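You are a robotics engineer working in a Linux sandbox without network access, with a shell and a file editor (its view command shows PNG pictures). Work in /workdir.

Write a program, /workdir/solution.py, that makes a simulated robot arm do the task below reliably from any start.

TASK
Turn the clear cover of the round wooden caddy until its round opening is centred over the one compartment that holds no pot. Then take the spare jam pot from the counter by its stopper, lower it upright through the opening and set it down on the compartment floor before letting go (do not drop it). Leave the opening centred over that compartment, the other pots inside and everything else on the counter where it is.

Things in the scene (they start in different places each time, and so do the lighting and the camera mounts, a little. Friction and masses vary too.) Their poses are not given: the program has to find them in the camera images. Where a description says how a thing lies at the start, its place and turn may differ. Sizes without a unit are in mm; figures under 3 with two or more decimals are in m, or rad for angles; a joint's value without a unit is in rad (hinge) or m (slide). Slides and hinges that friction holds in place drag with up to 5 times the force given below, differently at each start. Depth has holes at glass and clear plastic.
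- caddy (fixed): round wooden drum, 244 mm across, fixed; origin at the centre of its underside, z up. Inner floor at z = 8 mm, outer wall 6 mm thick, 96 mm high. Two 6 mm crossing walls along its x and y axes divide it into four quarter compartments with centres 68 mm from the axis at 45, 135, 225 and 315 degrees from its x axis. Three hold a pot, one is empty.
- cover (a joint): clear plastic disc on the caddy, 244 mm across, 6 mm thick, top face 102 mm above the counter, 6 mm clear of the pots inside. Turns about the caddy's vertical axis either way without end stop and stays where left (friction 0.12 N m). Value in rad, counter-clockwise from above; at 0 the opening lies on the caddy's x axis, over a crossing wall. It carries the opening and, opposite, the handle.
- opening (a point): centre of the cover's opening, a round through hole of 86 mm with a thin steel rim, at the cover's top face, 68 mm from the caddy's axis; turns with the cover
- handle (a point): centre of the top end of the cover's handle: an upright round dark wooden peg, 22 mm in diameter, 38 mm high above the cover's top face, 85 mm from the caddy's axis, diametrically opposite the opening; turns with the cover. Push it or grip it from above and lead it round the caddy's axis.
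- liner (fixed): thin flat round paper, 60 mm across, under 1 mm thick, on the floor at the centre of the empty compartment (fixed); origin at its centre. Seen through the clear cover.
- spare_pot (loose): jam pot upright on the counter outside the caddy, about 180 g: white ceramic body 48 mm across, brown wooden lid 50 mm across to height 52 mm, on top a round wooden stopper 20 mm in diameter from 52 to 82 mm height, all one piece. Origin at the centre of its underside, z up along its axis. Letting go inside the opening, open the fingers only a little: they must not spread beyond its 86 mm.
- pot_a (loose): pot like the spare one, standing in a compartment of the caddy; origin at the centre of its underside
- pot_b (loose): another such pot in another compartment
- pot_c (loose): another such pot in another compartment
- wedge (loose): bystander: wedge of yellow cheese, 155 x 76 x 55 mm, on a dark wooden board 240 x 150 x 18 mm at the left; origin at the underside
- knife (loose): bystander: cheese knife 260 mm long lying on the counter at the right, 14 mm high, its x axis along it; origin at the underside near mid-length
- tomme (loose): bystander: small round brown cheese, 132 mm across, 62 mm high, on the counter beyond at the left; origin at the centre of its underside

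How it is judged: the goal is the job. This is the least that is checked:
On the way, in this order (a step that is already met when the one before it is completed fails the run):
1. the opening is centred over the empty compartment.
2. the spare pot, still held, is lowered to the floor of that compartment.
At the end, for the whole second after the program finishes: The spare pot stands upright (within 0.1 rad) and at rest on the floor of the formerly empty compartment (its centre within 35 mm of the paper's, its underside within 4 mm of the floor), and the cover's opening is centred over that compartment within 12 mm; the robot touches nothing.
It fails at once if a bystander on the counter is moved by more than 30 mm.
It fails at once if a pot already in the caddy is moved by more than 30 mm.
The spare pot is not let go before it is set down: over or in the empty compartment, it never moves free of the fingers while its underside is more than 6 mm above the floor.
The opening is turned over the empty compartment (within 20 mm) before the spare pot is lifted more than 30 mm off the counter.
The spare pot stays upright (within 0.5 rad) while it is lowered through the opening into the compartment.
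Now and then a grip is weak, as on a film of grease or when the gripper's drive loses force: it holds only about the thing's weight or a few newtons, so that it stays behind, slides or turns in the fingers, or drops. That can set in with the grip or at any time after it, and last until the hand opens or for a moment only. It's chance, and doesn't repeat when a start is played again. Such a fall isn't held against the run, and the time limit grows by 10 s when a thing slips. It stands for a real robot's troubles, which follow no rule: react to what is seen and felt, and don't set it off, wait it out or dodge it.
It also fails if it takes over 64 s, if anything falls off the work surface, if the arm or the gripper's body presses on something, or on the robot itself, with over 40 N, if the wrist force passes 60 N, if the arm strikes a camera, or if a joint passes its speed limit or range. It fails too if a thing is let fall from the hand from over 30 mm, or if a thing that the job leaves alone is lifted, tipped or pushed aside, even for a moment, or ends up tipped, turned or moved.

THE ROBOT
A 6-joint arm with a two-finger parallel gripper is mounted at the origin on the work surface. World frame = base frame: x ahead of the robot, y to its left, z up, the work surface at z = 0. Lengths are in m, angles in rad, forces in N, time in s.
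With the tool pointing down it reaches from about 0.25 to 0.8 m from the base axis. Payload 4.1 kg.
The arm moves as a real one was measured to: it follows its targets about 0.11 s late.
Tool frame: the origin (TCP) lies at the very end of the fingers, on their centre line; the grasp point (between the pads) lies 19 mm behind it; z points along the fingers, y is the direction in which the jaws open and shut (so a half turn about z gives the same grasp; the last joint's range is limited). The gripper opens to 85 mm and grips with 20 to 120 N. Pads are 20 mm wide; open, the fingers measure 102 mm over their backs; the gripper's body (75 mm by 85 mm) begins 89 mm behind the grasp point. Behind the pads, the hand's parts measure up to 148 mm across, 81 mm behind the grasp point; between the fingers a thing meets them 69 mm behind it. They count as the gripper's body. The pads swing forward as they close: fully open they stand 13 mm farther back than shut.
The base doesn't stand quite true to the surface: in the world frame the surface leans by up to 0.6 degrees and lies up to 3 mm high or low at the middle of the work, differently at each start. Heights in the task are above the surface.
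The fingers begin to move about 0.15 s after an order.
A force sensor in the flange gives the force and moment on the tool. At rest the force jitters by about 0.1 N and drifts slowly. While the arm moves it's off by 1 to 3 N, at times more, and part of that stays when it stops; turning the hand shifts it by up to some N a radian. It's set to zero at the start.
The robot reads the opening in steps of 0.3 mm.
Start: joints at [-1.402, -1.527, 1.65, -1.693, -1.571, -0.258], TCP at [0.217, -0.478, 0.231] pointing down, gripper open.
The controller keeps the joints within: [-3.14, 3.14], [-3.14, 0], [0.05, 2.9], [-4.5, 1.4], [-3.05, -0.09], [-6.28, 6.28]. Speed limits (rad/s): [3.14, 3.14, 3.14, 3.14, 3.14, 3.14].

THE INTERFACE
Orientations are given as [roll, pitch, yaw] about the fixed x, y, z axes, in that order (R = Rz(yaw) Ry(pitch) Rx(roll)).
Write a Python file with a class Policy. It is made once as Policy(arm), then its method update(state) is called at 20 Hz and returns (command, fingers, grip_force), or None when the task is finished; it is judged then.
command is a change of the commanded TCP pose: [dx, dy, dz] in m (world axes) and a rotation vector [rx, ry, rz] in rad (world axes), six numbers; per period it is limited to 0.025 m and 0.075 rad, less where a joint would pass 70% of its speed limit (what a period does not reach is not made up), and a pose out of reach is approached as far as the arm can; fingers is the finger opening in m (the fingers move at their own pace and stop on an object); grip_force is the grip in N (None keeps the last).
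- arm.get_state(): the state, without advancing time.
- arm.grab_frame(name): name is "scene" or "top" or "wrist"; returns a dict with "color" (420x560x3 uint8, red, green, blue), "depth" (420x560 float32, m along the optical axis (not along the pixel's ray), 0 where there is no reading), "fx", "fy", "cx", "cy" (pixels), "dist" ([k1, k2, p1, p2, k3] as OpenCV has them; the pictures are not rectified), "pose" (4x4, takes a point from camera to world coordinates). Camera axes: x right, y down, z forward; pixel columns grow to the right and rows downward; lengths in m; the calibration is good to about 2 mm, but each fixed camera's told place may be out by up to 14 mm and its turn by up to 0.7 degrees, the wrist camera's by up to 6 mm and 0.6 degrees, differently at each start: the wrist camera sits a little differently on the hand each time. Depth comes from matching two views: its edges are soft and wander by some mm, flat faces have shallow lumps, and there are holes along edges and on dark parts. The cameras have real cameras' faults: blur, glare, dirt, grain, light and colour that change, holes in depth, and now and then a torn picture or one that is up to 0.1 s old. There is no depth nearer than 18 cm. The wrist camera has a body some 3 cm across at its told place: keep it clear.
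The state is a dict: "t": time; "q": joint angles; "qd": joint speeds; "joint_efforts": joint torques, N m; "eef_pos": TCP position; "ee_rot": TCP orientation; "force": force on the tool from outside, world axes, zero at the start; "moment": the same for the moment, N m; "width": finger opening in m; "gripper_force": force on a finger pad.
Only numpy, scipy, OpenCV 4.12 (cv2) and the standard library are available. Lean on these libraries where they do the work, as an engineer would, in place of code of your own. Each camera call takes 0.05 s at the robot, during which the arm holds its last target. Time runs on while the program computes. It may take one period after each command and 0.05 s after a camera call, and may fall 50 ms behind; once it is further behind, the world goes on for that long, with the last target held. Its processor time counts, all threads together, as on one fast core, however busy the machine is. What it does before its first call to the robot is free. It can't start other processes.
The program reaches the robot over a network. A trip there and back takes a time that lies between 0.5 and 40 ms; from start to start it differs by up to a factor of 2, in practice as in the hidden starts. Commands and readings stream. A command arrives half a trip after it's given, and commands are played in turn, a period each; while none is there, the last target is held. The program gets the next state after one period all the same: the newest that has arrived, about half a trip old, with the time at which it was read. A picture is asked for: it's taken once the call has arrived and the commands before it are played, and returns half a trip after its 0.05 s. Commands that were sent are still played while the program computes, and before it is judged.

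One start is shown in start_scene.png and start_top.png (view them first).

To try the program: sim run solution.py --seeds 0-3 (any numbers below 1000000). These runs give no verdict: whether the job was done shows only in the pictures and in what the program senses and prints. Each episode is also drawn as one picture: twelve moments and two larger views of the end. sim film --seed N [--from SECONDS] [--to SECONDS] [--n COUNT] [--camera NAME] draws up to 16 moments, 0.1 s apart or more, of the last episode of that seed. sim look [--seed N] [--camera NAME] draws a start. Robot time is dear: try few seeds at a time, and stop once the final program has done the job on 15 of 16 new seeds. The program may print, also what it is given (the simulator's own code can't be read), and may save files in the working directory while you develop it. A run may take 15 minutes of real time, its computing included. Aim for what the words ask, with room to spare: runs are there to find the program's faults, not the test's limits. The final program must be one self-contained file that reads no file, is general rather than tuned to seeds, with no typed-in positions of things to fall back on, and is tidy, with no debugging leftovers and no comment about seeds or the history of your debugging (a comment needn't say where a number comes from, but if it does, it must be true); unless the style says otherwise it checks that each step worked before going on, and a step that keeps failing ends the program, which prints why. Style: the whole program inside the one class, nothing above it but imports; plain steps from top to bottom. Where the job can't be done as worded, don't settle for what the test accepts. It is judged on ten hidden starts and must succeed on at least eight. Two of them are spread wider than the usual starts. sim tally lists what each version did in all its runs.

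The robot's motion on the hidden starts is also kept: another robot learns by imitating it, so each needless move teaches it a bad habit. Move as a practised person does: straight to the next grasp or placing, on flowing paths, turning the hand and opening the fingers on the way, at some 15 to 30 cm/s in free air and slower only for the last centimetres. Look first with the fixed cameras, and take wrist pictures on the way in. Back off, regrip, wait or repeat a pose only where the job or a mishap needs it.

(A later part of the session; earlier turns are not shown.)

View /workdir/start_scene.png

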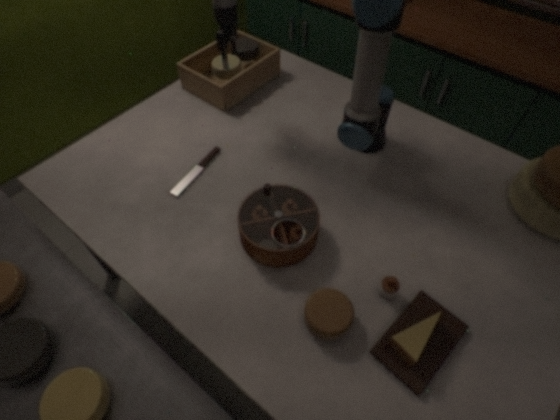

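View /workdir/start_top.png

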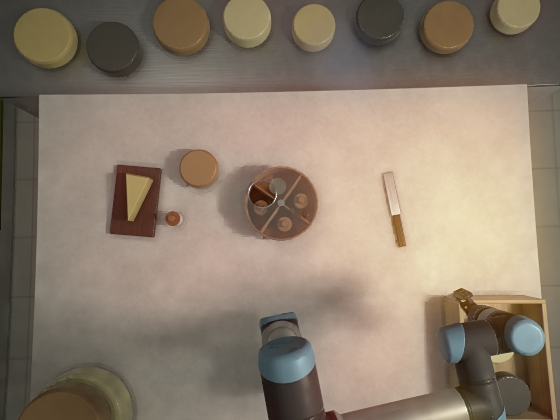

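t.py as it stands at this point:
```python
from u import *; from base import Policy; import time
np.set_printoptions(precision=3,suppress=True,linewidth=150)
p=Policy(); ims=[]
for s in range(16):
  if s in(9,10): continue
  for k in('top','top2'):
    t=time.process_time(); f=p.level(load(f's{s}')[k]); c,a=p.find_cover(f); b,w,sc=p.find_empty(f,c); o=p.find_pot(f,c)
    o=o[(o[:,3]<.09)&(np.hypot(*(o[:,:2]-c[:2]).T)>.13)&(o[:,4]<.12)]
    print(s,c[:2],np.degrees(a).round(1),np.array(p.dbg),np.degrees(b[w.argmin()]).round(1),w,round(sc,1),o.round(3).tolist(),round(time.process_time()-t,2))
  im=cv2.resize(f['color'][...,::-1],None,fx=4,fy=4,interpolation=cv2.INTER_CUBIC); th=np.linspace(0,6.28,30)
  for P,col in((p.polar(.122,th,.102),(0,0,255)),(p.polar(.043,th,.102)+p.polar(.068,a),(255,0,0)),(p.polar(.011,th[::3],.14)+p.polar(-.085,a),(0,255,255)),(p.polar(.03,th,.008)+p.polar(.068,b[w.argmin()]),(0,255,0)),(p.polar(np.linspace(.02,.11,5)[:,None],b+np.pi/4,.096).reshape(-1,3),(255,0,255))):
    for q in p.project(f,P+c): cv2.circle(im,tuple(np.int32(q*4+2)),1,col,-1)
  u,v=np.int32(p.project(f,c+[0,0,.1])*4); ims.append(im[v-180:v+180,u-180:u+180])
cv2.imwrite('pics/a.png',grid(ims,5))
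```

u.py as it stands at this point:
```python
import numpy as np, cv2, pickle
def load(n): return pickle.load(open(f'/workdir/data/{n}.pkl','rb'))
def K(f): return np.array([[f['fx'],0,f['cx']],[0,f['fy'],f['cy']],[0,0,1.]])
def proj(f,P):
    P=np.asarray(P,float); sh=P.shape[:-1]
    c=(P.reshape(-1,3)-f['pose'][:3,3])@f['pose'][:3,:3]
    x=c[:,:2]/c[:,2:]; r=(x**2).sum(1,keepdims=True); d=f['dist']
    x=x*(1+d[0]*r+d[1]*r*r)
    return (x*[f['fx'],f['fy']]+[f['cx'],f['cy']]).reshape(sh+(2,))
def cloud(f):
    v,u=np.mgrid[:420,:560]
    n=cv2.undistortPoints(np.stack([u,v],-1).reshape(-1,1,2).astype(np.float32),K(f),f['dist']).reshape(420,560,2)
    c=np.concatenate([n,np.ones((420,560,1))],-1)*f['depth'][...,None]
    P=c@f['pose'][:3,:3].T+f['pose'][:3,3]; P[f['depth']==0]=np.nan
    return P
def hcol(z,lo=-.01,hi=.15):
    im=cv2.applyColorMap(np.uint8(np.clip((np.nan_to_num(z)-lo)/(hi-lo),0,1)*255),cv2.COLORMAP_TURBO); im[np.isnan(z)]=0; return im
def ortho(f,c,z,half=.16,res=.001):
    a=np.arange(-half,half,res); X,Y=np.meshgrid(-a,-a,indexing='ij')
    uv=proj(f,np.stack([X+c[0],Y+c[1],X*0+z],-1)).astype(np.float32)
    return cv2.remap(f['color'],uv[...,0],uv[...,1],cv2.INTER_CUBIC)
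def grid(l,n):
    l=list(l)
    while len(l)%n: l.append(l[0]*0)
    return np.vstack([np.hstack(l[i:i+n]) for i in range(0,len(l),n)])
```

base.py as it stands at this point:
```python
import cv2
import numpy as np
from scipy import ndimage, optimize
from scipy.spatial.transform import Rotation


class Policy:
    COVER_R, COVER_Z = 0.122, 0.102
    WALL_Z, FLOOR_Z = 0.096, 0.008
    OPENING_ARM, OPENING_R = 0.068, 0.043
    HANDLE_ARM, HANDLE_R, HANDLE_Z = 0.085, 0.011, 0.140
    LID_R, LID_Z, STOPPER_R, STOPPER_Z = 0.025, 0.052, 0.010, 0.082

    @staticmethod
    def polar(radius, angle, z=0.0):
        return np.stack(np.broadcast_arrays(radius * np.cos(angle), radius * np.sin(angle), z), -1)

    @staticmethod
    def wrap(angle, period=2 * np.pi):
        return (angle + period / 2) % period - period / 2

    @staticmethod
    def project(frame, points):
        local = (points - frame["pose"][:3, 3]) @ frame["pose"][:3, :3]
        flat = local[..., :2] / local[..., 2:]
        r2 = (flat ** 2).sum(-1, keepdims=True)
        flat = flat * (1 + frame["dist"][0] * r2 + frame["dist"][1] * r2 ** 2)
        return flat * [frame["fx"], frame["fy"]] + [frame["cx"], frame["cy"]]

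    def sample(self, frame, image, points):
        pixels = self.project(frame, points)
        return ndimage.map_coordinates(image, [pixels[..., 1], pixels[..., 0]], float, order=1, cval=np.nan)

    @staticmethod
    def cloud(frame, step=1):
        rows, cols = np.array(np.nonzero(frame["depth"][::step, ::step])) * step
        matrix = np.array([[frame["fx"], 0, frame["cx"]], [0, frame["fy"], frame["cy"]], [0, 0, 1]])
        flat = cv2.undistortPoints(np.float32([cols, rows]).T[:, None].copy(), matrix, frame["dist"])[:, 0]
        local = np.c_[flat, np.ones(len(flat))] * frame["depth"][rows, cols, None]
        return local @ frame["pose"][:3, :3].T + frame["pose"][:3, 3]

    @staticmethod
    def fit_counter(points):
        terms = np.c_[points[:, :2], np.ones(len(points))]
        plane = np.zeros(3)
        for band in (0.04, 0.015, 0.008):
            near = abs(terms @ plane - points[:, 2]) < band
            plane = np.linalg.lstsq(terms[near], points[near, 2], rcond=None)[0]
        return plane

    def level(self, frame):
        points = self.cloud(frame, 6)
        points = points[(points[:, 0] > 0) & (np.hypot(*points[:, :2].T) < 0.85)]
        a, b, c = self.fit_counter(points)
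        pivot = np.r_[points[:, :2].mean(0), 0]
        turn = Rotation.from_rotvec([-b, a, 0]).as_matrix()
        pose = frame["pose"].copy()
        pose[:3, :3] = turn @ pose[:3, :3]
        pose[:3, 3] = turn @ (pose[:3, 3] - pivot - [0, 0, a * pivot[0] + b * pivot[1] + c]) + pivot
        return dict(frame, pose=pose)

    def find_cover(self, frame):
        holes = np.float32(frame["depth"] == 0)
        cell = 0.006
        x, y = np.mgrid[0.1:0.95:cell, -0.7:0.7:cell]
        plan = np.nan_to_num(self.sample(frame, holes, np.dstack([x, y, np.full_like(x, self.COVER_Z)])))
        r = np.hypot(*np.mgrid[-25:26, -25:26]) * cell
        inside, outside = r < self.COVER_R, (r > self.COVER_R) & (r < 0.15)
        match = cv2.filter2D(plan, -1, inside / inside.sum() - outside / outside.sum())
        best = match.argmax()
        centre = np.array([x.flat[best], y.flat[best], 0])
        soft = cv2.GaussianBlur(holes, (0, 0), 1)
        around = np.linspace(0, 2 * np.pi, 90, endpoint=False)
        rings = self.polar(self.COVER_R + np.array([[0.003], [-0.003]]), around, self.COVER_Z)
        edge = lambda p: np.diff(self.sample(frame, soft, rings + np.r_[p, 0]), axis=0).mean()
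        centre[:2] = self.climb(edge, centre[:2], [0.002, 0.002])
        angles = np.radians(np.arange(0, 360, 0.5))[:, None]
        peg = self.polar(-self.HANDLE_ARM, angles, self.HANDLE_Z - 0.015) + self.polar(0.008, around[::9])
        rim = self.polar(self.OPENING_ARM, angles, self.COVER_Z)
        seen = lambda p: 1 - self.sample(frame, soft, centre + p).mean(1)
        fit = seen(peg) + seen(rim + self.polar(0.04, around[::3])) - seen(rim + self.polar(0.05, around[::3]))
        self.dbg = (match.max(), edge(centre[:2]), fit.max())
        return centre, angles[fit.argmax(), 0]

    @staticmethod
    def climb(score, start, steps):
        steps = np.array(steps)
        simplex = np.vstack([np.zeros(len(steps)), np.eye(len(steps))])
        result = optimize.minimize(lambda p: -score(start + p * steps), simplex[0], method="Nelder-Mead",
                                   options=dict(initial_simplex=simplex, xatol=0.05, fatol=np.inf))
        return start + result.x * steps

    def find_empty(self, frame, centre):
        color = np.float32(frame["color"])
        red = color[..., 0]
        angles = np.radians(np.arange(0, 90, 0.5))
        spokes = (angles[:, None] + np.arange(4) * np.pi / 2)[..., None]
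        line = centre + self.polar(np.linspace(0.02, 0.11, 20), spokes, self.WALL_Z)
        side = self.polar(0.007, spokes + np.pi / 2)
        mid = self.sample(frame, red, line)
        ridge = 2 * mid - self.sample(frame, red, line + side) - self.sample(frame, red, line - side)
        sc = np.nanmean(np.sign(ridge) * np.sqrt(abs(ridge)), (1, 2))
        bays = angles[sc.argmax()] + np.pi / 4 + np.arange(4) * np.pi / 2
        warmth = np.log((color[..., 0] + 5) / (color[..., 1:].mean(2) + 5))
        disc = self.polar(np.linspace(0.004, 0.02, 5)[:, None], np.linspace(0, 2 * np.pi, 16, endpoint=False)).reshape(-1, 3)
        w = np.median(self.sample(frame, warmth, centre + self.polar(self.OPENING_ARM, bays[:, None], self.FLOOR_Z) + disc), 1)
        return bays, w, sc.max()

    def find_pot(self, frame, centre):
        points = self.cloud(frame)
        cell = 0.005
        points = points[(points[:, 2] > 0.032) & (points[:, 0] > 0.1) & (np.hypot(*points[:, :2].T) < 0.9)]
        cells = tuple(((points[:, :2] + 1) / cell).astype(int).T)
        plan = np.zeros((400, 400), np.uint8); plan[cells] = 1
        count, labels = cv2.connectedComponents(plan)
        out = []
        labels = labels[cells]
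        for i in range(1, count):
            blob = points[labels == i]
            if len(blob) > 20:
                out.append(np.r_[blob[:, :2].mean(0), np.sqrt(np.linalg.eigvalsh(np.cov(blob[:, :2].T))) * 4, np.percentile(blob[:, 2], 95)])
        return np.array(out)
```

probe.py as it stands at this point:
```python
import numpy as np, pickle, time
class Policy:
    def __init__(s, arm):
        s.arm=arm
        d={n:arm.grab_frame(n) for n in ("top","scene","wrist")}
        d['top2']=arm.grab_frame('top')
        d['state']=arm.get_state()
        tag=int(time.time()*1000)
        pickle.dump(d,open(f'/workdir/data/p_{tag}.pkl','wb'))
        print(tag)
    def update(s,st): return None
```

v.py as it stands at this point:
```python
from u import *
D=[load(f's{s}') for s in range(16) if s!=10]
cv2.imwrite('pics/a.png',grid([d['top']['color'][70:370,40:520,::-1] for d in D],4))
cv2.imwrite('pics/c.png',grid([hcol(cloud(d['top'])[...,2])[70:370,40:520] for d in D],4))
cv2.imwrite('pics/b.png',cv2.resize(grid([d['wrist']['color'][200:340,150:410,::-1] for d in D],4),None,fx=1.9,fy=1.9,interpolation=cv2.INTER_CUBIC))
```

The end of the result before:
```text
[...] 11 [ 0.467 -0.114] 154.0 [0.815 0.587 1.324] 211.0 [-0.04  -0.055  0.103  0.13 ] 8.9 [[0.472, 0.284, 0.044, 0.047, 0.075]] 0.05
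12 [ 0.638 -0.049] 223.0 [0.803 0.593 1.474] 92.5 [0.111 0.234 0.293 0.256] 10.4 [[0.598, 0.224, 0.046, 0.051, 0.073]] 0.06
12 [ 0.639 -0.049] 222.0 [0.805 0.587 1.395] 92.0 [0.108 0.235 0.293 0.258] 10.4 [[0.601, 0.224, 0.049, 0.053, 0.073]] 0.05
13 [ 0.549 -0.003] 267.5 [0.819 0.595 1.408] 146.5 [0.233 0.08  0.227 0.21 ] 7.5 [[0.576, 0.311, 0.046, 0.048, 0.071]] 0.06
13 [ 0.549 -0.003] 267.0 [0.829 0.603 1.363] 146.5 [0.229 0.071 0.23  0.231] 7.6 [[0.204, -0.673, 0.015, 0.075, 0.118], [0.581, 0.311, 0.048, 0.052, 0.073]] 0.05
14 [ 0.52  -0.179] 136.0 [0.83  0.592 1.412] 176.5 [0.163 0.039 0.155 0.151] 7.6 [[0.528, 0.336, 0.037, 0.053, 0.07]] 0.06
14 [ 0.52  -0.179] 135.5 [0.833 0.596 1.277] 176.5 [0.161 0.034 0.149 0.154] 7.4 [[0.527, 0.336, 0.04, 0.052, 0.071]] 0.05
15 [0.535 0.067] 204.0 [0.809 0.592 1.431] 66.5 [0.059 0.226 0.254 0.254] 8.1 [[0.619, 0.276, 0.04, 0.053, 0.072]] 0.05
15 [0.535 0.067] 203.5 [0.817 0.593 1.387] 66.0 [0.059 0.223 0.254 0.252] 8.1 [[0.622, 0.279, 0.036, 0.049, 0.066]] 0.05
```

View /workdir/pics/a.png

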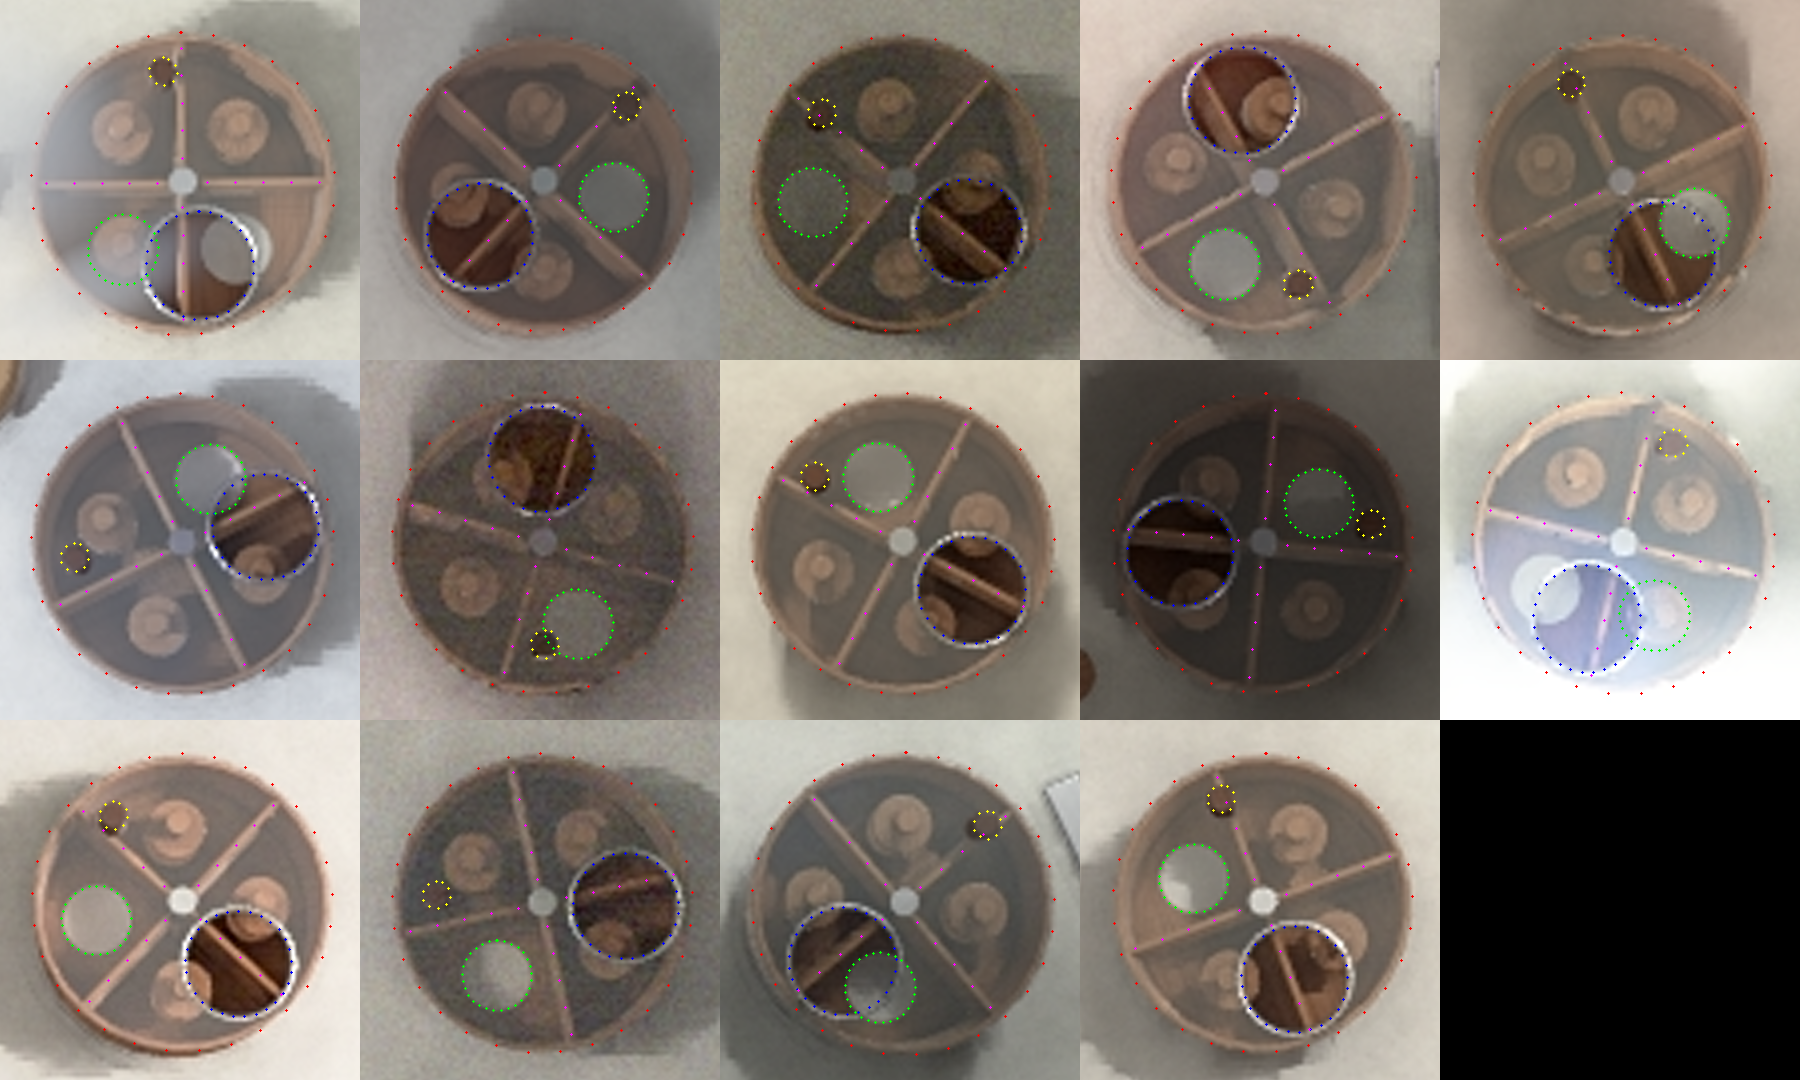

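```bash
cd /workdir; python3 - <<'E'
s=open('base.py').read()
a=s.index("        warmth = np.log"); b=s.index("        return bays, w")
s=s[:a]+'''        pale = color @ np.float32([-0.5, 0.5, 0.5])
        around = np.linspace(0, 2 * np.pi, 40, endpoint=False)
        papers = centre + self.polar(self.OPENING_ARM, bays[:, None], self.FLOOR_Z)
        ring = lambda r: self.sample(frame, pale, papers + self.polar(r, around))
        step = ring(0.027) + ring(0.024) - ring(0.033) - ring(0.036)
        w = -np.nanpercentile(step, 30, axis=1)
'''+s[b:]
open('base.py','w').write(s)
E
OMP_NUM_THREADS=1 python3 t.py | cut -c1-100
cp base.py fly.py; cat >> fly.py <<'E'

    def __init__(self, arm):
        self.arm = arm; self.state = arm.get_state(); self.steps = self.run(); self.log=[]; self.frames=[]
        self.pos = self.state["eef_pos"].copy(); self.yaw=self.state["ee_rot"][2]; self.vel=np.zeros(3); self.fingers=.085
    def update(self, state):
        self.state = state; self.log.append(dict(state,cmd=self.pos.copy()))
        return next(self.steps, None)
    def go(self, target, yaw, speed=.28, within=0.0003):
        while np.linalg.norm(target-self.pos)>within:
            d=target-self.pos; n=np.linalg.norm(d); dv=d/n*min(speed,np.sqrt(2*.5*n),n/.08)-self.vel
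            self.vel=self.vel+dv*min(1,.045/(np.linalg.norm(dv)+1e-9)); st=self.vel*.05
            dy=np.clip((yaw-self.yaw)*min(1,1.2*np.linalg.norm(st)/n),-.06,.06); self.yaw+=dy; self.pos=self.pos+st
            yield np.r_[st,0,0,dy], self.fingers, 20
    def wait(self,n):
        for _ in range(n): yield np.zeros(6), self.fingers, 20
    def snap(self,n='wrist'):
        f=self.arm.grab_frame(n); self.frames.append(dict(f,name=n,state=self.arm.get_state())); return f
    def run(self):
        import pickle
        self.snap(); f=self.level(self.snap('top')); c,a=self.find_cover(f); o=self.find_pot(f,c)
        o=o[(o[:,3]<.07)&(o[:,2]>.03)&(np.hypot(*(o[:,:2]-c[:2]).T)>.13)&(o[:,4]<.12)][0]
        h=c+self.polar(-.085,a,.14); yaw=self.wrap(a,np.pi); self.fingers=.06
        yield from self.go(h+[0,0,.09],yaw,within=.06); self.snap()
        yield from self.go(h+[0,0,.07],yaw,within=.02); self.snap()
        yield from self.go(h+[0,0,.03],yaw); self.snap()
        yield from self.wait(6); self.snap(); self.snap('scene')
        h=np.r_[o[:2],.082]
        yield from self.go(h+[0,0,.12],yaw,within=.06); self.snap()
        yield from self.go(h+[0,0,.08],yaw,within=.02); self.snap()
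        yield from self.go(h+[0,0,.035],yaw); self.snap()
        yield from self.wait(6); self.snap()
        tag='%d_%d'%(c[0]*1e4,c[1]*1e4); print('TAG',tag)
        pickle.dump(dict(frames=self.frames,log=self.log),open(f'/workdir/data/p_{tag}.pkl','wb'))
E
cat > rn.py <<'E'
import re,os,sys
t=open('o.txt').read()
for blk in re.split(r'^(?=seed )',t,flags=re.M):
    m=re.search(r'TAG (\S+)',blk)
    if m: os.rename(f'data/p_{m[1]}.pkl',f'data/{sys.argv[1]}{blk.split()[1][:-1]}.pkl')
E
sim run fly.py --seeds 0-3 > o.txt; cat o.txt; python3 rn.py f
cat > v.py <<'E'
from u import *
L=[]
for s in (0,3,1):
    F=load(f'f{s}')['frames']
    for i in (2,4,7,9): L+=[F[i]['color'][...,::-1],hcol(cloud(F[i])[...,2])]
cv2.imwrite('pics/a.png',cv2.resize(grid(L[:16],4),None,fx=.88,fy=.88))
E
python3 v.py
```

View /workdir/pics/a.png

```text
0 [ 0.566 -0.029] 189.5 [0.812 0.604 1.375] 224.5 [  1.696 -44.488   1.842   3.13 ] 8.6 [[0.2, -0.68
0 [ 0.566 -0.029] 190.5 [0.828 0.606 1.407] 224.5 [  1.611 -42.587   1.75    3.306] 8.6 [[0.554, 0.1
1 [ 0.622 -0.058] 129.5 [0.829 0.569 1.336] 270.5 [  0.686   0.513 -28.965   2.481] 6.3 [[0.605, 0.2
1 [ 0.622 -0.058] 129.5 [0.813 0.572 1.471] 270.5 [ -0.338   0.436 -29.13    2.133] 6.5 [[0.606, 0.2
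2 [ 0.602 -0.105] 234.5 [0.813 0.567 1.426] 96.0 [-17.585   1.748  11.309   5.931] 7.4 [[0.48, 0.146
2 [ 0.602 -0.106] 234.0 [0.837 0.589 1.481] 96.0 [-18.545   1.482  10.659   4.959] 7.4 [[0.476, 0.14
3 [ 0.522 -0.202] 15.0 [0.82  0.58  1.275] 165.0 [  0.25  -40.736   2.981  20.128] 8.0 [[0.386, 0.37
3 [ 0.522 -0.201] 15.0 [0.805 0.583 1.432] 165.0 [  0.168 -40.73    1.899  21.872] 8.2 [[0.383, 0.37
4 [0.594 0.01 ] 208.5 [0.81  0.586 1.298] 250.5 [  3.245  -1.434 -44.549   1.621] 6.0 [[0.557, 0.351
4 [0.594 0.011] 209.0 [0.791 0.589 1.446] 250.5 [  3.039  -2.131 -47.716   1.066] 6.1 [[0.558, 0.351
5 [0.559 0.078] 279.5 [0.809 0.597 1.286] 340.5 [ -0.062  -3.331   4.558 -33.09 ] 8.6 [[0.409, 0.406
5 [0.559 0.078] 279.5 [0.816 0.6   1.235] 340.5 [ -0.075  -2.712   4.917 -32.491] 8.5 [[0.412, 0.406
6 [ 0.607 -0.027] 1.5 [0.818 0.595 1.292] 209.5 [  3.075 -25.971   1.381   1.505] 6.7 [[0.591, 0.242
6 [ 0.607 -0.027] 1.5 [0.814 0.593 1.337] 209.5 [  4.16  -24.44    1.697  -2.381] 6.5 [[0.593, 0.24,
7 [0.54  0.006] 236.5 [0.808 0.598 1.543] 379.0 [  1.261   1.11    1.575 -31.885] 8.6 [[0.453, 0.201
7 [0.539 0.006] 237.0 [0.804 0.604 1.438] 379.0 [  1.417   0.744   2.607 -31.933] 8.6 [[0.452, 0.202
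8 [ 0.574 -0.019] 98.5 [0.824 0.598 1.269] 310.5 [  0.473   1.003 -16.853   0.338] 5.7 [[0.194, -0.6
8 [ 0.574 -0.019] 98.5 [0.846 0.596 1.324] 310.5 [ -0.179   0.629 -16.822   0.022] 5.7 [[0.464, 0.14
11 [ 0.467 -0.114] 154.0 [0.822 0.588 1.251] 121.0 [-25.879  -0.798   0.389   7.551] 8.6 [[0.47, 0.2
11 [ 0.467 -0.114] 154.0 [0.815 0.587 1.324] 121.0 [-27.694   0.11    2.521   8.868] 8.9 [[0.472, 0.
12 [ 0.638 -0.049] 223.0 [0.803 0.593 1.474] 92.5 [-40.696   0.124   4.36    5.611] 10.4 [[0.598, 0.
12 [ 0.639 -0.049] 222.0 [0.805 0.587 1.395] 92.0 [-40.474   0.644   5.582   5.23 ] 10.4 [[0.601, 0.
13 [ 0.549 -0.003] 267.5 [0.819 0.595 1.408] 146.5 [  3.17  -29.678   2.595   4.115] 7.5 [[0.576, 0.
13 [ 0.549 -0.003] 267.0 [0.829 0.603 1.363] 146.5 [  1.33  -32.981   3.139   1.535] 7.6 [[0.204, -0
14 [ 0.52  -0.179] 136.0 [0.83  0.592 1.412] 176.5 [  1.868 -32.699   2.132   3.52 ] 7.6 [[0.528, 0.
14 [ 0.52  -0.179] 135.5 [0.833 0.596 1.277] 176.5 [  1.312 -26.418   2.355   4.122] 7.4 [[0.527, 0.
15 [0.535 0.067] 204.0 [0.809 0.592 1.431] 66.5 [-39.501  -1.699   0.56    2.342] 8.1 [[0.619, 0.276
15 [0.535 0.067] 203.5 [0.817 0.593 1.387] 66.0 [-39.231  -1.861   1.768   2.032] 8.1 [[0.622, 0.279
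seed 0: ran (6.9 s, 0.06 s of it while the program computed)
  peaks (forces smoothed over 0.04 s; joint_speed as a share of its limit): {'wrist_N': 2.3, 'joint_speed': 0.19}
  printed:
    TAG 5657_-291
seed 1: ran (7.31 s, 0.05 s of it while the program computed)
  peaks (forces smoothed over 0.04 s; joint_speed as a share of its limit): {'wrist_N': 2.41, 'joint_speed': 0.18}
  printed:
    TAG 6215_-583
seed 2: ran (7.03 s, 0.07 s of it while the program computed)
  peaks (forces smoothed over 0.04 s; joint_speed as a share of its limit): {'wrist_N': 2.38, 'joint_speed': 0.19}
  printed:
    TAG 6021_-1052
seed 3: ran (7.27 s, 0.07 s of it while the program computed)
  peaks (forces smoothed over 0.04 s; joint_speed as a share of its limit): {'wrist_N': 2.33, 'joint_speed': 0.23}
  printed:
    TAG 5219_-2012
seed 0 drawn, picture: /workdir/pics/film_20_0.png
seed 1 drawn, picture: /workdir/pics/film_20_1.png
seed 2 drawn, picture: /workdir/pics/film_20_2.png
seed 3 drawn, picture: /workdir/pics/film_20_3.png
4 run
```

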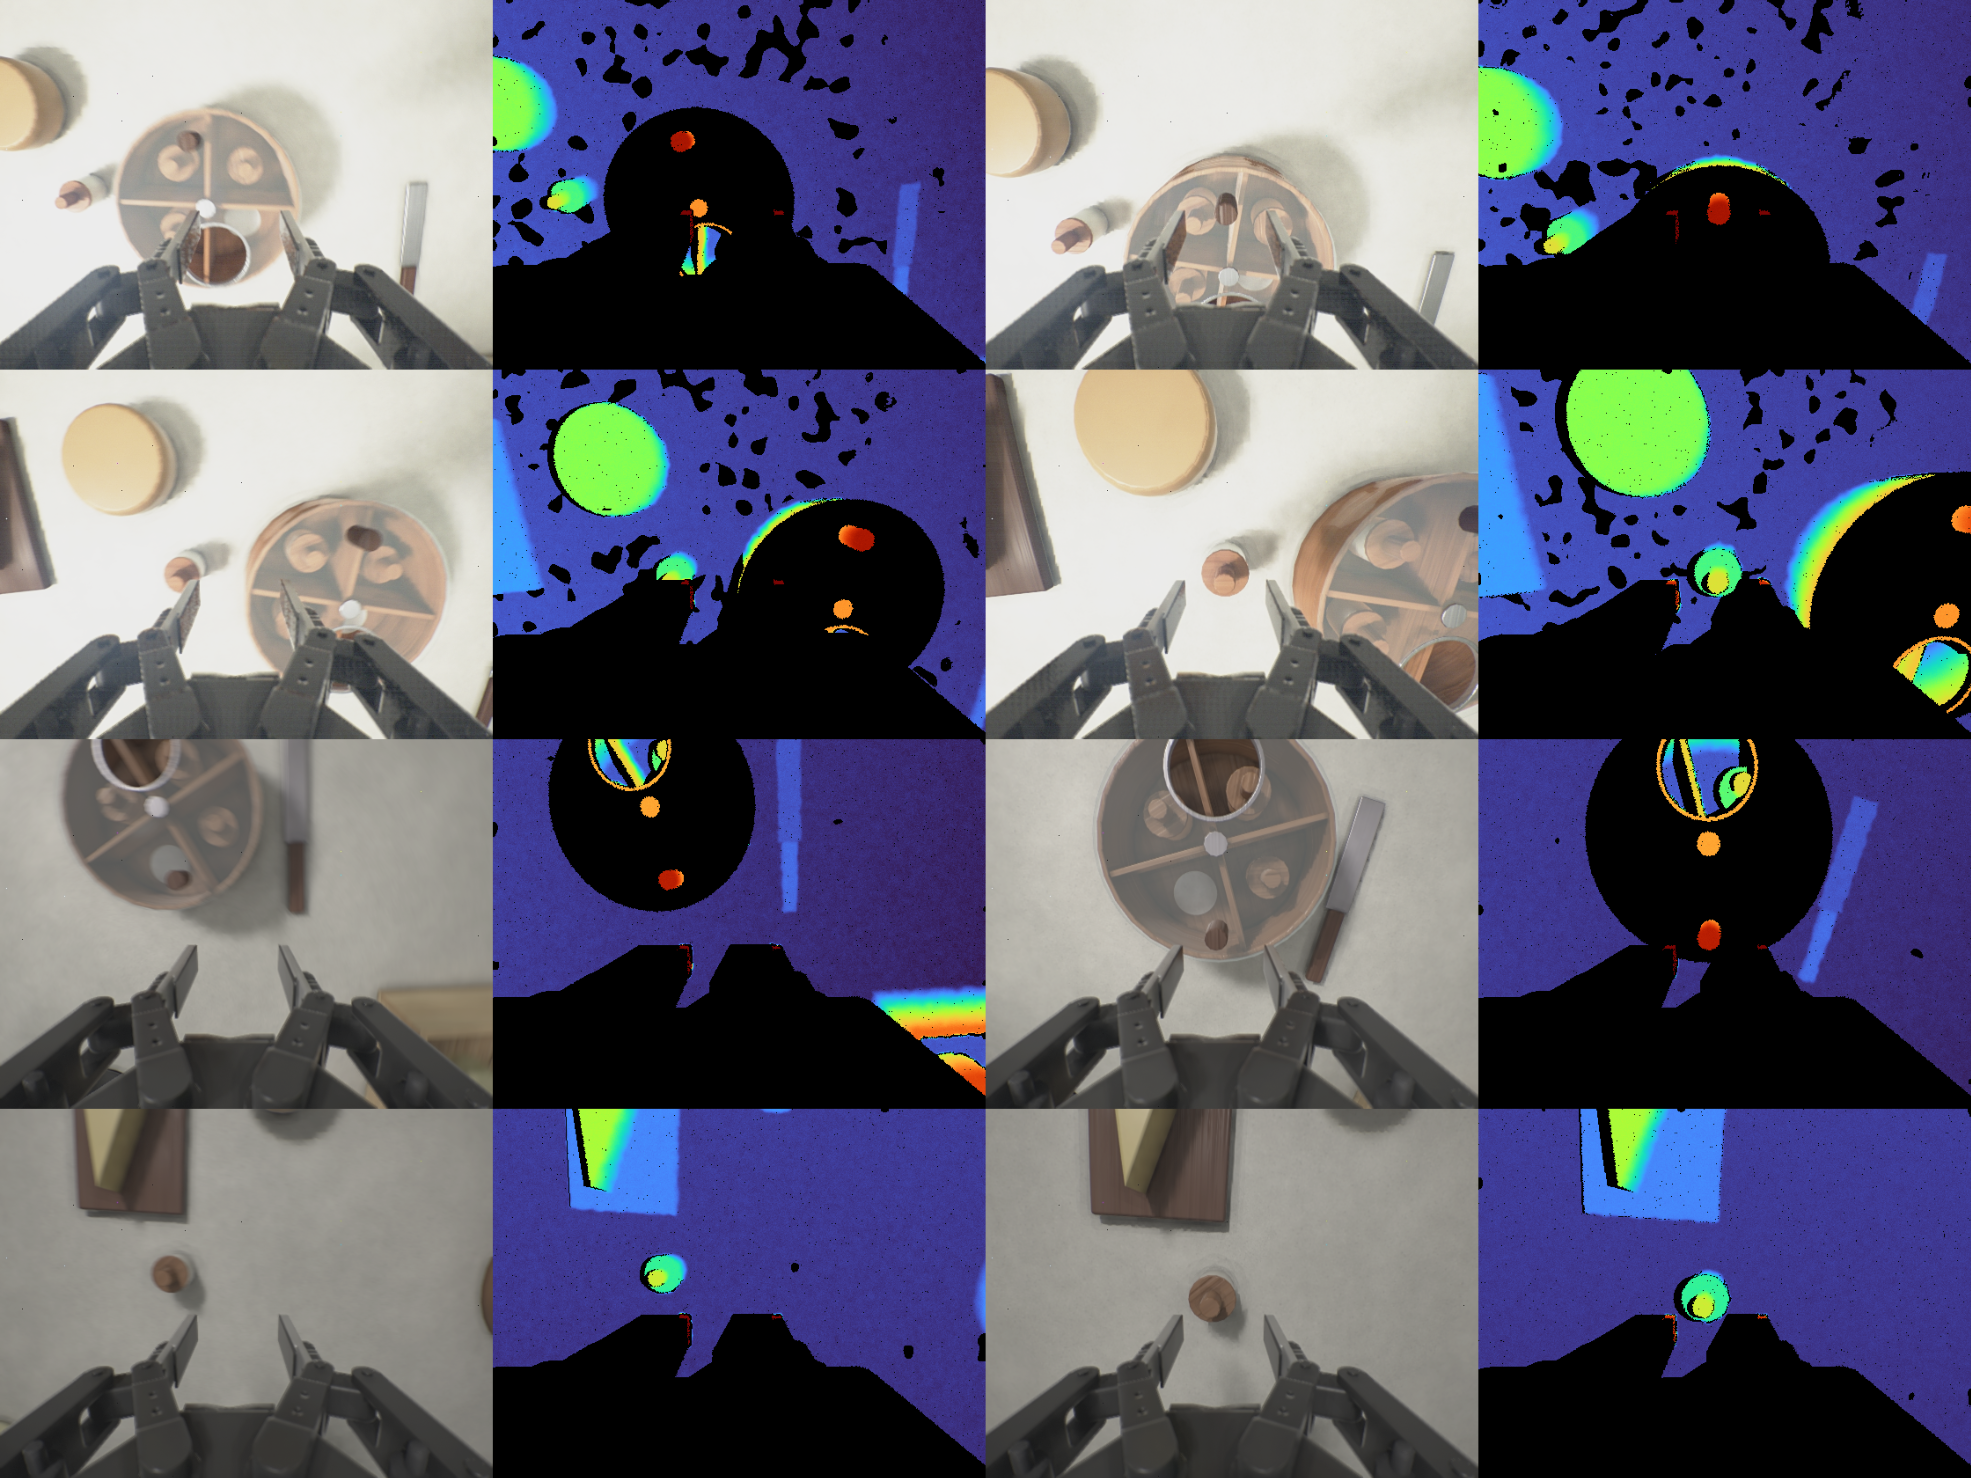

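```bash
cd /workdir; cat >> base.py <<'E'

    @staticmethod
    def tool_pose(state):
        pose = np.eye(4)
        pose[:3, :3], pose[:3, 3] = Rotation.from_euler("xyz", state["ee_rot"]).as_matrix(), state["eef_pos"]
        return pose

    def find_mount_error(self, frame, state):
        frame = dict(frame, pose=np.linalg.inv(self.tool_pose(state)) @ frame["pose"])
        shade = cv2.GaussianBlur(np.log(np.float32(cv2.cvtColor(frame["color"], cv2.COLOR_RGB2GRAY)) + 10), (0, 0), 0.8)
        pad = np.array([[-9.6, 42.7, -43], [-9.6, 42.7, -13], [9.6, 42.7, -13], [9.6, 49.4, -13], [9.6, 49.4, -34]]) / 1000
        along = np.linspace(0.15, 0.85, 8)[:, None]
        edges = np.array([a + (b - a) * along for side in (pad, pad[::-1] * [1, -1, 1]) for a, b in zip(side, side[1:])])
        ends = self.project(frame, edges)
        normals = (ends[:, -1:] - ends[:, :1])[..., ::-1] * [1, -1]
        normals /= np.linalg.norm(normals, axis=-1, keepdims=True)
        def contrast(shift):
            pixels = self.project(frame, edges - shift[..., None, None, :])
            outer, inner = (ndimage.map_coordinates(shade, [p[..., 1], p[..., 0]], order=1) for p in (pixels + normals, pixels - normals))
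            return (outer - inner).mean((-1, -2))
        shifts = np.mgrid[-9:10, -9:10, -6:7:3].reshape(3, -1).T / 1000
        shift = self.climb(contrast, shifts[contrast(shifts).argmax()], [0.0005, 0.0005, 0.001])
        self.dbg=contrast(shift),shift*1e3
        return shift @ frame["pose"][:3, :3]
E
cat > t2.py <<'E'
from u import *; from base import *; import time
np.set_printoptions(precision=1,suppress=True,linewidth=170)
p=Policy()
def top(P,g,R=.04):
    q=P[(np.hypot(*(P[:,:2]-g[:2]).T)<R)&(abs(P[:,2]-g[2])<.018)]
    if len(q)<20: return np.zeros(4)
    z=np.percentile(q[:,2],75); q=q[abs(q[:,2]-z)<.003]
    return np.r_[q.mean(0)*1e3,np.sqrt(np.linalg.eigvalsh(np.cov(q[:,:2].T)))*4e3,len(q)]
for s in range(4):
    D=load(f'f{s}');F=D['frames']; t=time.process_time(); e=p.find_mount_error(F[0],F[0]['state']); print(p.dbg,time.process_time()-t)
    f=p.level(F[1]); c,a=p.find_cover(f); o=p.find_pot(f,c);o=o[(o[:,3]<.07)&(o[:,2]>.03)&(np.hypot(*(o[:,:2]-c[:2]).T)>.13)&(o[:,4]<.12)][0]
    h=c+p.polar(-.085,a,.14); print('top',c*1e3,h*1e3,o*1e3,np.degrees(a))
    for i in (2,3,4,5,7,8,9,10):
        f=F[i]; off=(np.linalg.inv(p.tool_pose(f['state']))@f['pose'])[:3,3]*1e3; f['pose'][:3,3]+=f['pose'][:3,:3]@e; P=p.cloud(f); pl=p.fit_counter(P[::20]); H=top(P,h)
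        hub=P[(np.hypot(*(P[:,:2]-H[:2]/1e3-p.polar(.085,a)[:2]).T)<.017)&(abs(P[:,2]-.105)<.015)]
        print(i,off,'H',H,'hub',top(hub,c+[0,0,.105]),'pot',top(P,np.r_[o[:2],.082]),np.degrees(pl[:2]),np.array([pl@[*c[:2],1],pl@[*o[:2],1]])*1e3)
    l=D['log'][-1]; print((l['cmd']-l['eef_pos'])*1e3,l['force'],l['ee_rot']*1e3)
E
OMP_NUM_THREADS=1 python3 t2.py
```

```text
(np.float32(0.24641892), array([ 3.1, -1.1,  2.6])) 0.025887521000000024
top [565.8 -29.1   0. ] [649.5 -14.4 140. ] [555.6 172.7  43.   46.5  78.6] 190.0
2 [  58.    16.1 -187.6] H [641.1 -14.5 138.3  20.4  21.  384. ] hub [557.9 -31.8 103.7  20.9  23.9 296. ] pot [545.1 174.3  82.5  16.7  17.8 154. ] [-0.4  0.6] [-1.8  0.4]
3 [  61.4   11.7 -190.9] H [641.5 -14.7 138.5  20.6  21.2 380. ] hub [557.7 -31.5 103.7  21.9  23.5 295. ] pot [545.8 174.3  82.   16.9  19.9 170. ] [-0.4  0.6] [-1.7  0.4]
4 [  67.8    5.8 -189.7] H [642.2 -15.  138.7  20.5  21.5 527. ] hub [0. 0. 0. 0.] pot [546.2 173.6  82.6  18.6  19.2 229. ] [-0.5  0.5] [-1.2  0.8]
5 [  67.9    5.7 -187.5] H [642.1 -14.9 138.7  20.8  21.1 544. ] hub [0. 0. 0. 0.] pot [545.9 173.7  82.6  18.6  19.2 245. ] [-0.5  0.5] [-1.2  0.8]
7 [  71.7   18.2 -185.5] H [642.  -14.4 137.7  20.9  21.1 499. ] hub [558.5 -31.7 103.1  22.5  23.7 374. ] pot [552.  175.7  81.3   4.9  15.   50. ] [-0.4  0.5] [-2.3 -0.3]
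8 [  70.2   13.1 -192.2] H [642.1 -14.6 137.5  21.1  21.7 523. ] hub [558.5 -31.8 102.8  22.9  24.  394. ] pot [546.5 174.4  81.3  17.7  18.8 239. ] [-0.4  0.6] [-2.7 -0.6]
9 [  67.9    5.6 -189.1] H [0. 0. 0. 0.] hub [0. 0. 0. 0.] pot [547.5 173.9  81.6  17.4  20.  405. ] [-0.3  0.7] [-2.8 -0.4]
10 [  67.9    5.7 -187.5] H [0. 0. 0. 0.] hub [0. 0. 0. 0.] pot [547.5 174.1  81.7  18.   20.6 417. ] [-0.3  0.6] [-2.7 -0.4]
[ 0. -0. -0.] [-7.3 -3.4 -0.4] [-3141.6     0.1   174.5]
(np.float32(0.29604664), array([2.4, 4.6, 0.9])) 0.023456257999999952
top [621.6 -58.3   0. ] [ 675.6 -123.9  140. ] [605.7 250.7  46.6  52.4  70.3] 129.5
2 [  67.8   21.3 -187.6] H [ 687.4 -147.   136.8   19.9   21.4  354. ] hub [0. 0. 0. 0.] pot [0. 0. 0. 0.] [-0.7 -0. ] [-2.1 -2.1]
3 [  67.8   14.3 -190.9] H [ 688.  -147.   137.1   20.2   20.7  362. ] hub [633.9 -81.6 102.7  22.2  23.2 297. ] pot [0. 0. 0. 0.] [-0.7 -0.1] [-2.  -2.2]
4 [  67.9    5.9 -189.7] H [ 688.5 -146.9  137.2   20.9   21.1  566. ] hub [0. 0. 0. 0.] pot [0. 0. 0. 0.] [-0.7 -0.1] [-2.  -2.4]
5 [  67.9    5.7 -187.5] H [ 688.6 -147.   137.2   20.8   21.   572. ] hub [0. 0. 0. 0.] pot [0. 0. 0. 0.] [-0.7 -0.1] [-1.9 -2.4]
7 [  81.2   13.  -186.2] H [0. 0. 0. 0.] hub [0. 0. 0. 0.] pot [618.9 230.2  79.3  18.   18.9 209. ] [-0.6 -0.1] [-1.8 -2.1]
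8 [  74.8    9.4 -192.8] H [0. 0. 0. 0.] hub [0. 0. 0. 0.] pot [619.3 230.3  79.3  17.2  18.6 228. ] [-0.6 -0.1] [-1.8 -2.1]
9 [  67.9    5.7 -189. ] H [0. 0. 0. 0.] hub [0. 0. 0. 0.] pot [619.6 230.4  79.4  18.6  19.1 436. ] [-0.5 -0.1] [-1.8 -2.1]
10 [  67.9    5.7 -187.5] H [0. 0. 0. 0.] hub [0. 0. 0. 0.] pot [620.  230.2  79.4  18.2  19.1 437. ] [-0.5 -0.1] [-1.7 -2.1]
[ 0.  0. -0.] [0.5 1.1 0.8] [-3141.6     0.1  -881.4]
(np.float32(0.2547299), array([ 4.4, -0.5, -1. ])) 0.01995864700000005
top [ 602.2 -105.3    0. ] [651.5 -36.1 140. ] [478.4 143.9  44.7  50.   74.1] 234.50000000000003
2 [  52.5    8.3 -187.6] H [638.5 -41.5 136.6  20.5  21.2 388. ] hub [ 589.3 -110.3  101.6   22.5   22.8  309. ] pot [466.6 140.7  78.2  17.2  21.4 209. ] [0. 0.] [-3.5 -3.5]
3 [  59.6    6.  -190.9] H [638.5 -40.9 137.   20.3  21.  362. ] hub [ 586.3 -103.3  101.6    6.9   20.1   70. ] pot [466.2 140.7  78.5  18.1  18.9 197. ] [0.1 0. ] [-3.3 -3.4]
4 [  67.8    5.7 -189.7] H [638.6 -40.4 137.1  20.4  20.9 484. ] hub [0. 0. 0. 0.] pot [467.1 141.   78.6  17.6  21.5 281. ] [0.1 0. ] [-3.  -3.1]
5 [  67.9    5.7 -187.5] H [638.8 -40.1 137.1  20.8  21.1 512. ] hub [0. 0. 0. 0.] pot [467.2 141.3  78.7  18.2  21.7 294. ] [0.1 0. ] [-3.  -3.1]
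7 [  65.2   20.3 -185.5] H [637.3 -40.5 138.   21.2  21.5 396. ] hub [0. 0. 0. 0.] pot [465.7 141.5  79.4  17.9  19.4 234. ] [0.1 0. ] [-2.1 -2.3]
8 [  66.4   14.  -193.2] H [637.  -40.1 138.3  20.7  22.2 393. ] hub [ 591.  -109.2  103.4   16.    24.8  206. ] pot [465.6 141.7  79.6  17.5  19.3 234. ] [0.2 0. ] [-1.7 -2. ]
9 [  67.9    5.6 -189.1] H [0. 0. 0. 0.] hub [0. 0. 0. 0.] pot [464.9 142.   80.   17.6  18.7 363. ] [ 0.2 -0. ] [-1.3 -1.7]
10 [  67.9    5.7 -187.5] H [0. 0. 0. 0.] hub [0. 0. 0. 0.] pot [465.  141.8  80.   17.1  19.4 374. ] [ 0.2 -0. ] [-1.2 -1.7]
[ 0. -0. -0.] [-2.2  2.1  0.8] [-3141.6     0.1   951.2]
(np.float32(0.3196851), array([-0.4,  0.3,  3.3])) 0.018042086000000124
top [ 522.  -201.3    0. ] [ 440. -224.  140.] [384.4 376.6  39.9  48.6  73.6] 15.5
2 [  58.5   19.1 -187.6] H [ 437.8 -215.6  133.7   20.    21.   368. ] hub [ 519.  -191.8   99.1   22.6   23.2  411. ] pot [0. 0. 0. 0.] [0.2 0.4] [-5.6 -2.1]
3 [  61.3   12.6 -190.8] H [ 437.9 -215.9  133.6   20.4   21.3  375. ] hub [ 518.9 -191.9   99.2   22.8   23.1  425. ] pot [0. 0. 0. 0.] [0.1 0.3] [-5.7 -2.6]
4 [  67.8    5.8 -189.7] H [ 438.6 -215.6  133.7   20.8   21.1  523. ] hub [ 519.6 -192.1   99.1   22.6   22.8  579. ] pot [0. 0. 0. 0.] [0.2 0.3] [-5.5 -3. ]
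5 [  67.9    5.7 -187.5] H [ 438.7 -215.8  133.9   20.5   21.5  539. ] hub [ 519.8 -192.2   99.1   22.6   22.8  594. ] pot [0. 0. 0. 0.] [0.2 0.3] [-5.4 -2.9]
7 [  65.3   20.5 -186.7] H [0. 0. 0. 0.] hub [0. 0. 0. 0.] pot [380.9 390.   76.6  17.3  19.3 229. ] [0.3 0.1] [-5.4 -5. ]
8 [  66.7   13.  -193.1] H [0. 0. 0. 0.] hub [0. 0. 0. 0.] pot [381.2 391.   76.7  15.7  18.4 205. ] [0.3 0.1] [-5.3 -5. ]
9 [  67.9    5.7 -189. ] H [0. 0. 0. 0.] hub [0. 0. 0. 0.] pot [381.7 390.8  76.8  17.6  18.8 382. ] [0.3 0.1] [-5.3 -5. ]
10 [  67.9    5.7 -187.5] H [0. 0. 0. 0.] hub [0. 0. 0. 0.] pot [381.9 390.7  76.8  17.9  18.9 399. ] [0.3 0.1] [-5.2 -4.9]
[0. 0. 0.] [-1.1 -0.5 -0.4] [-3141.6     0.1   270.5]
```

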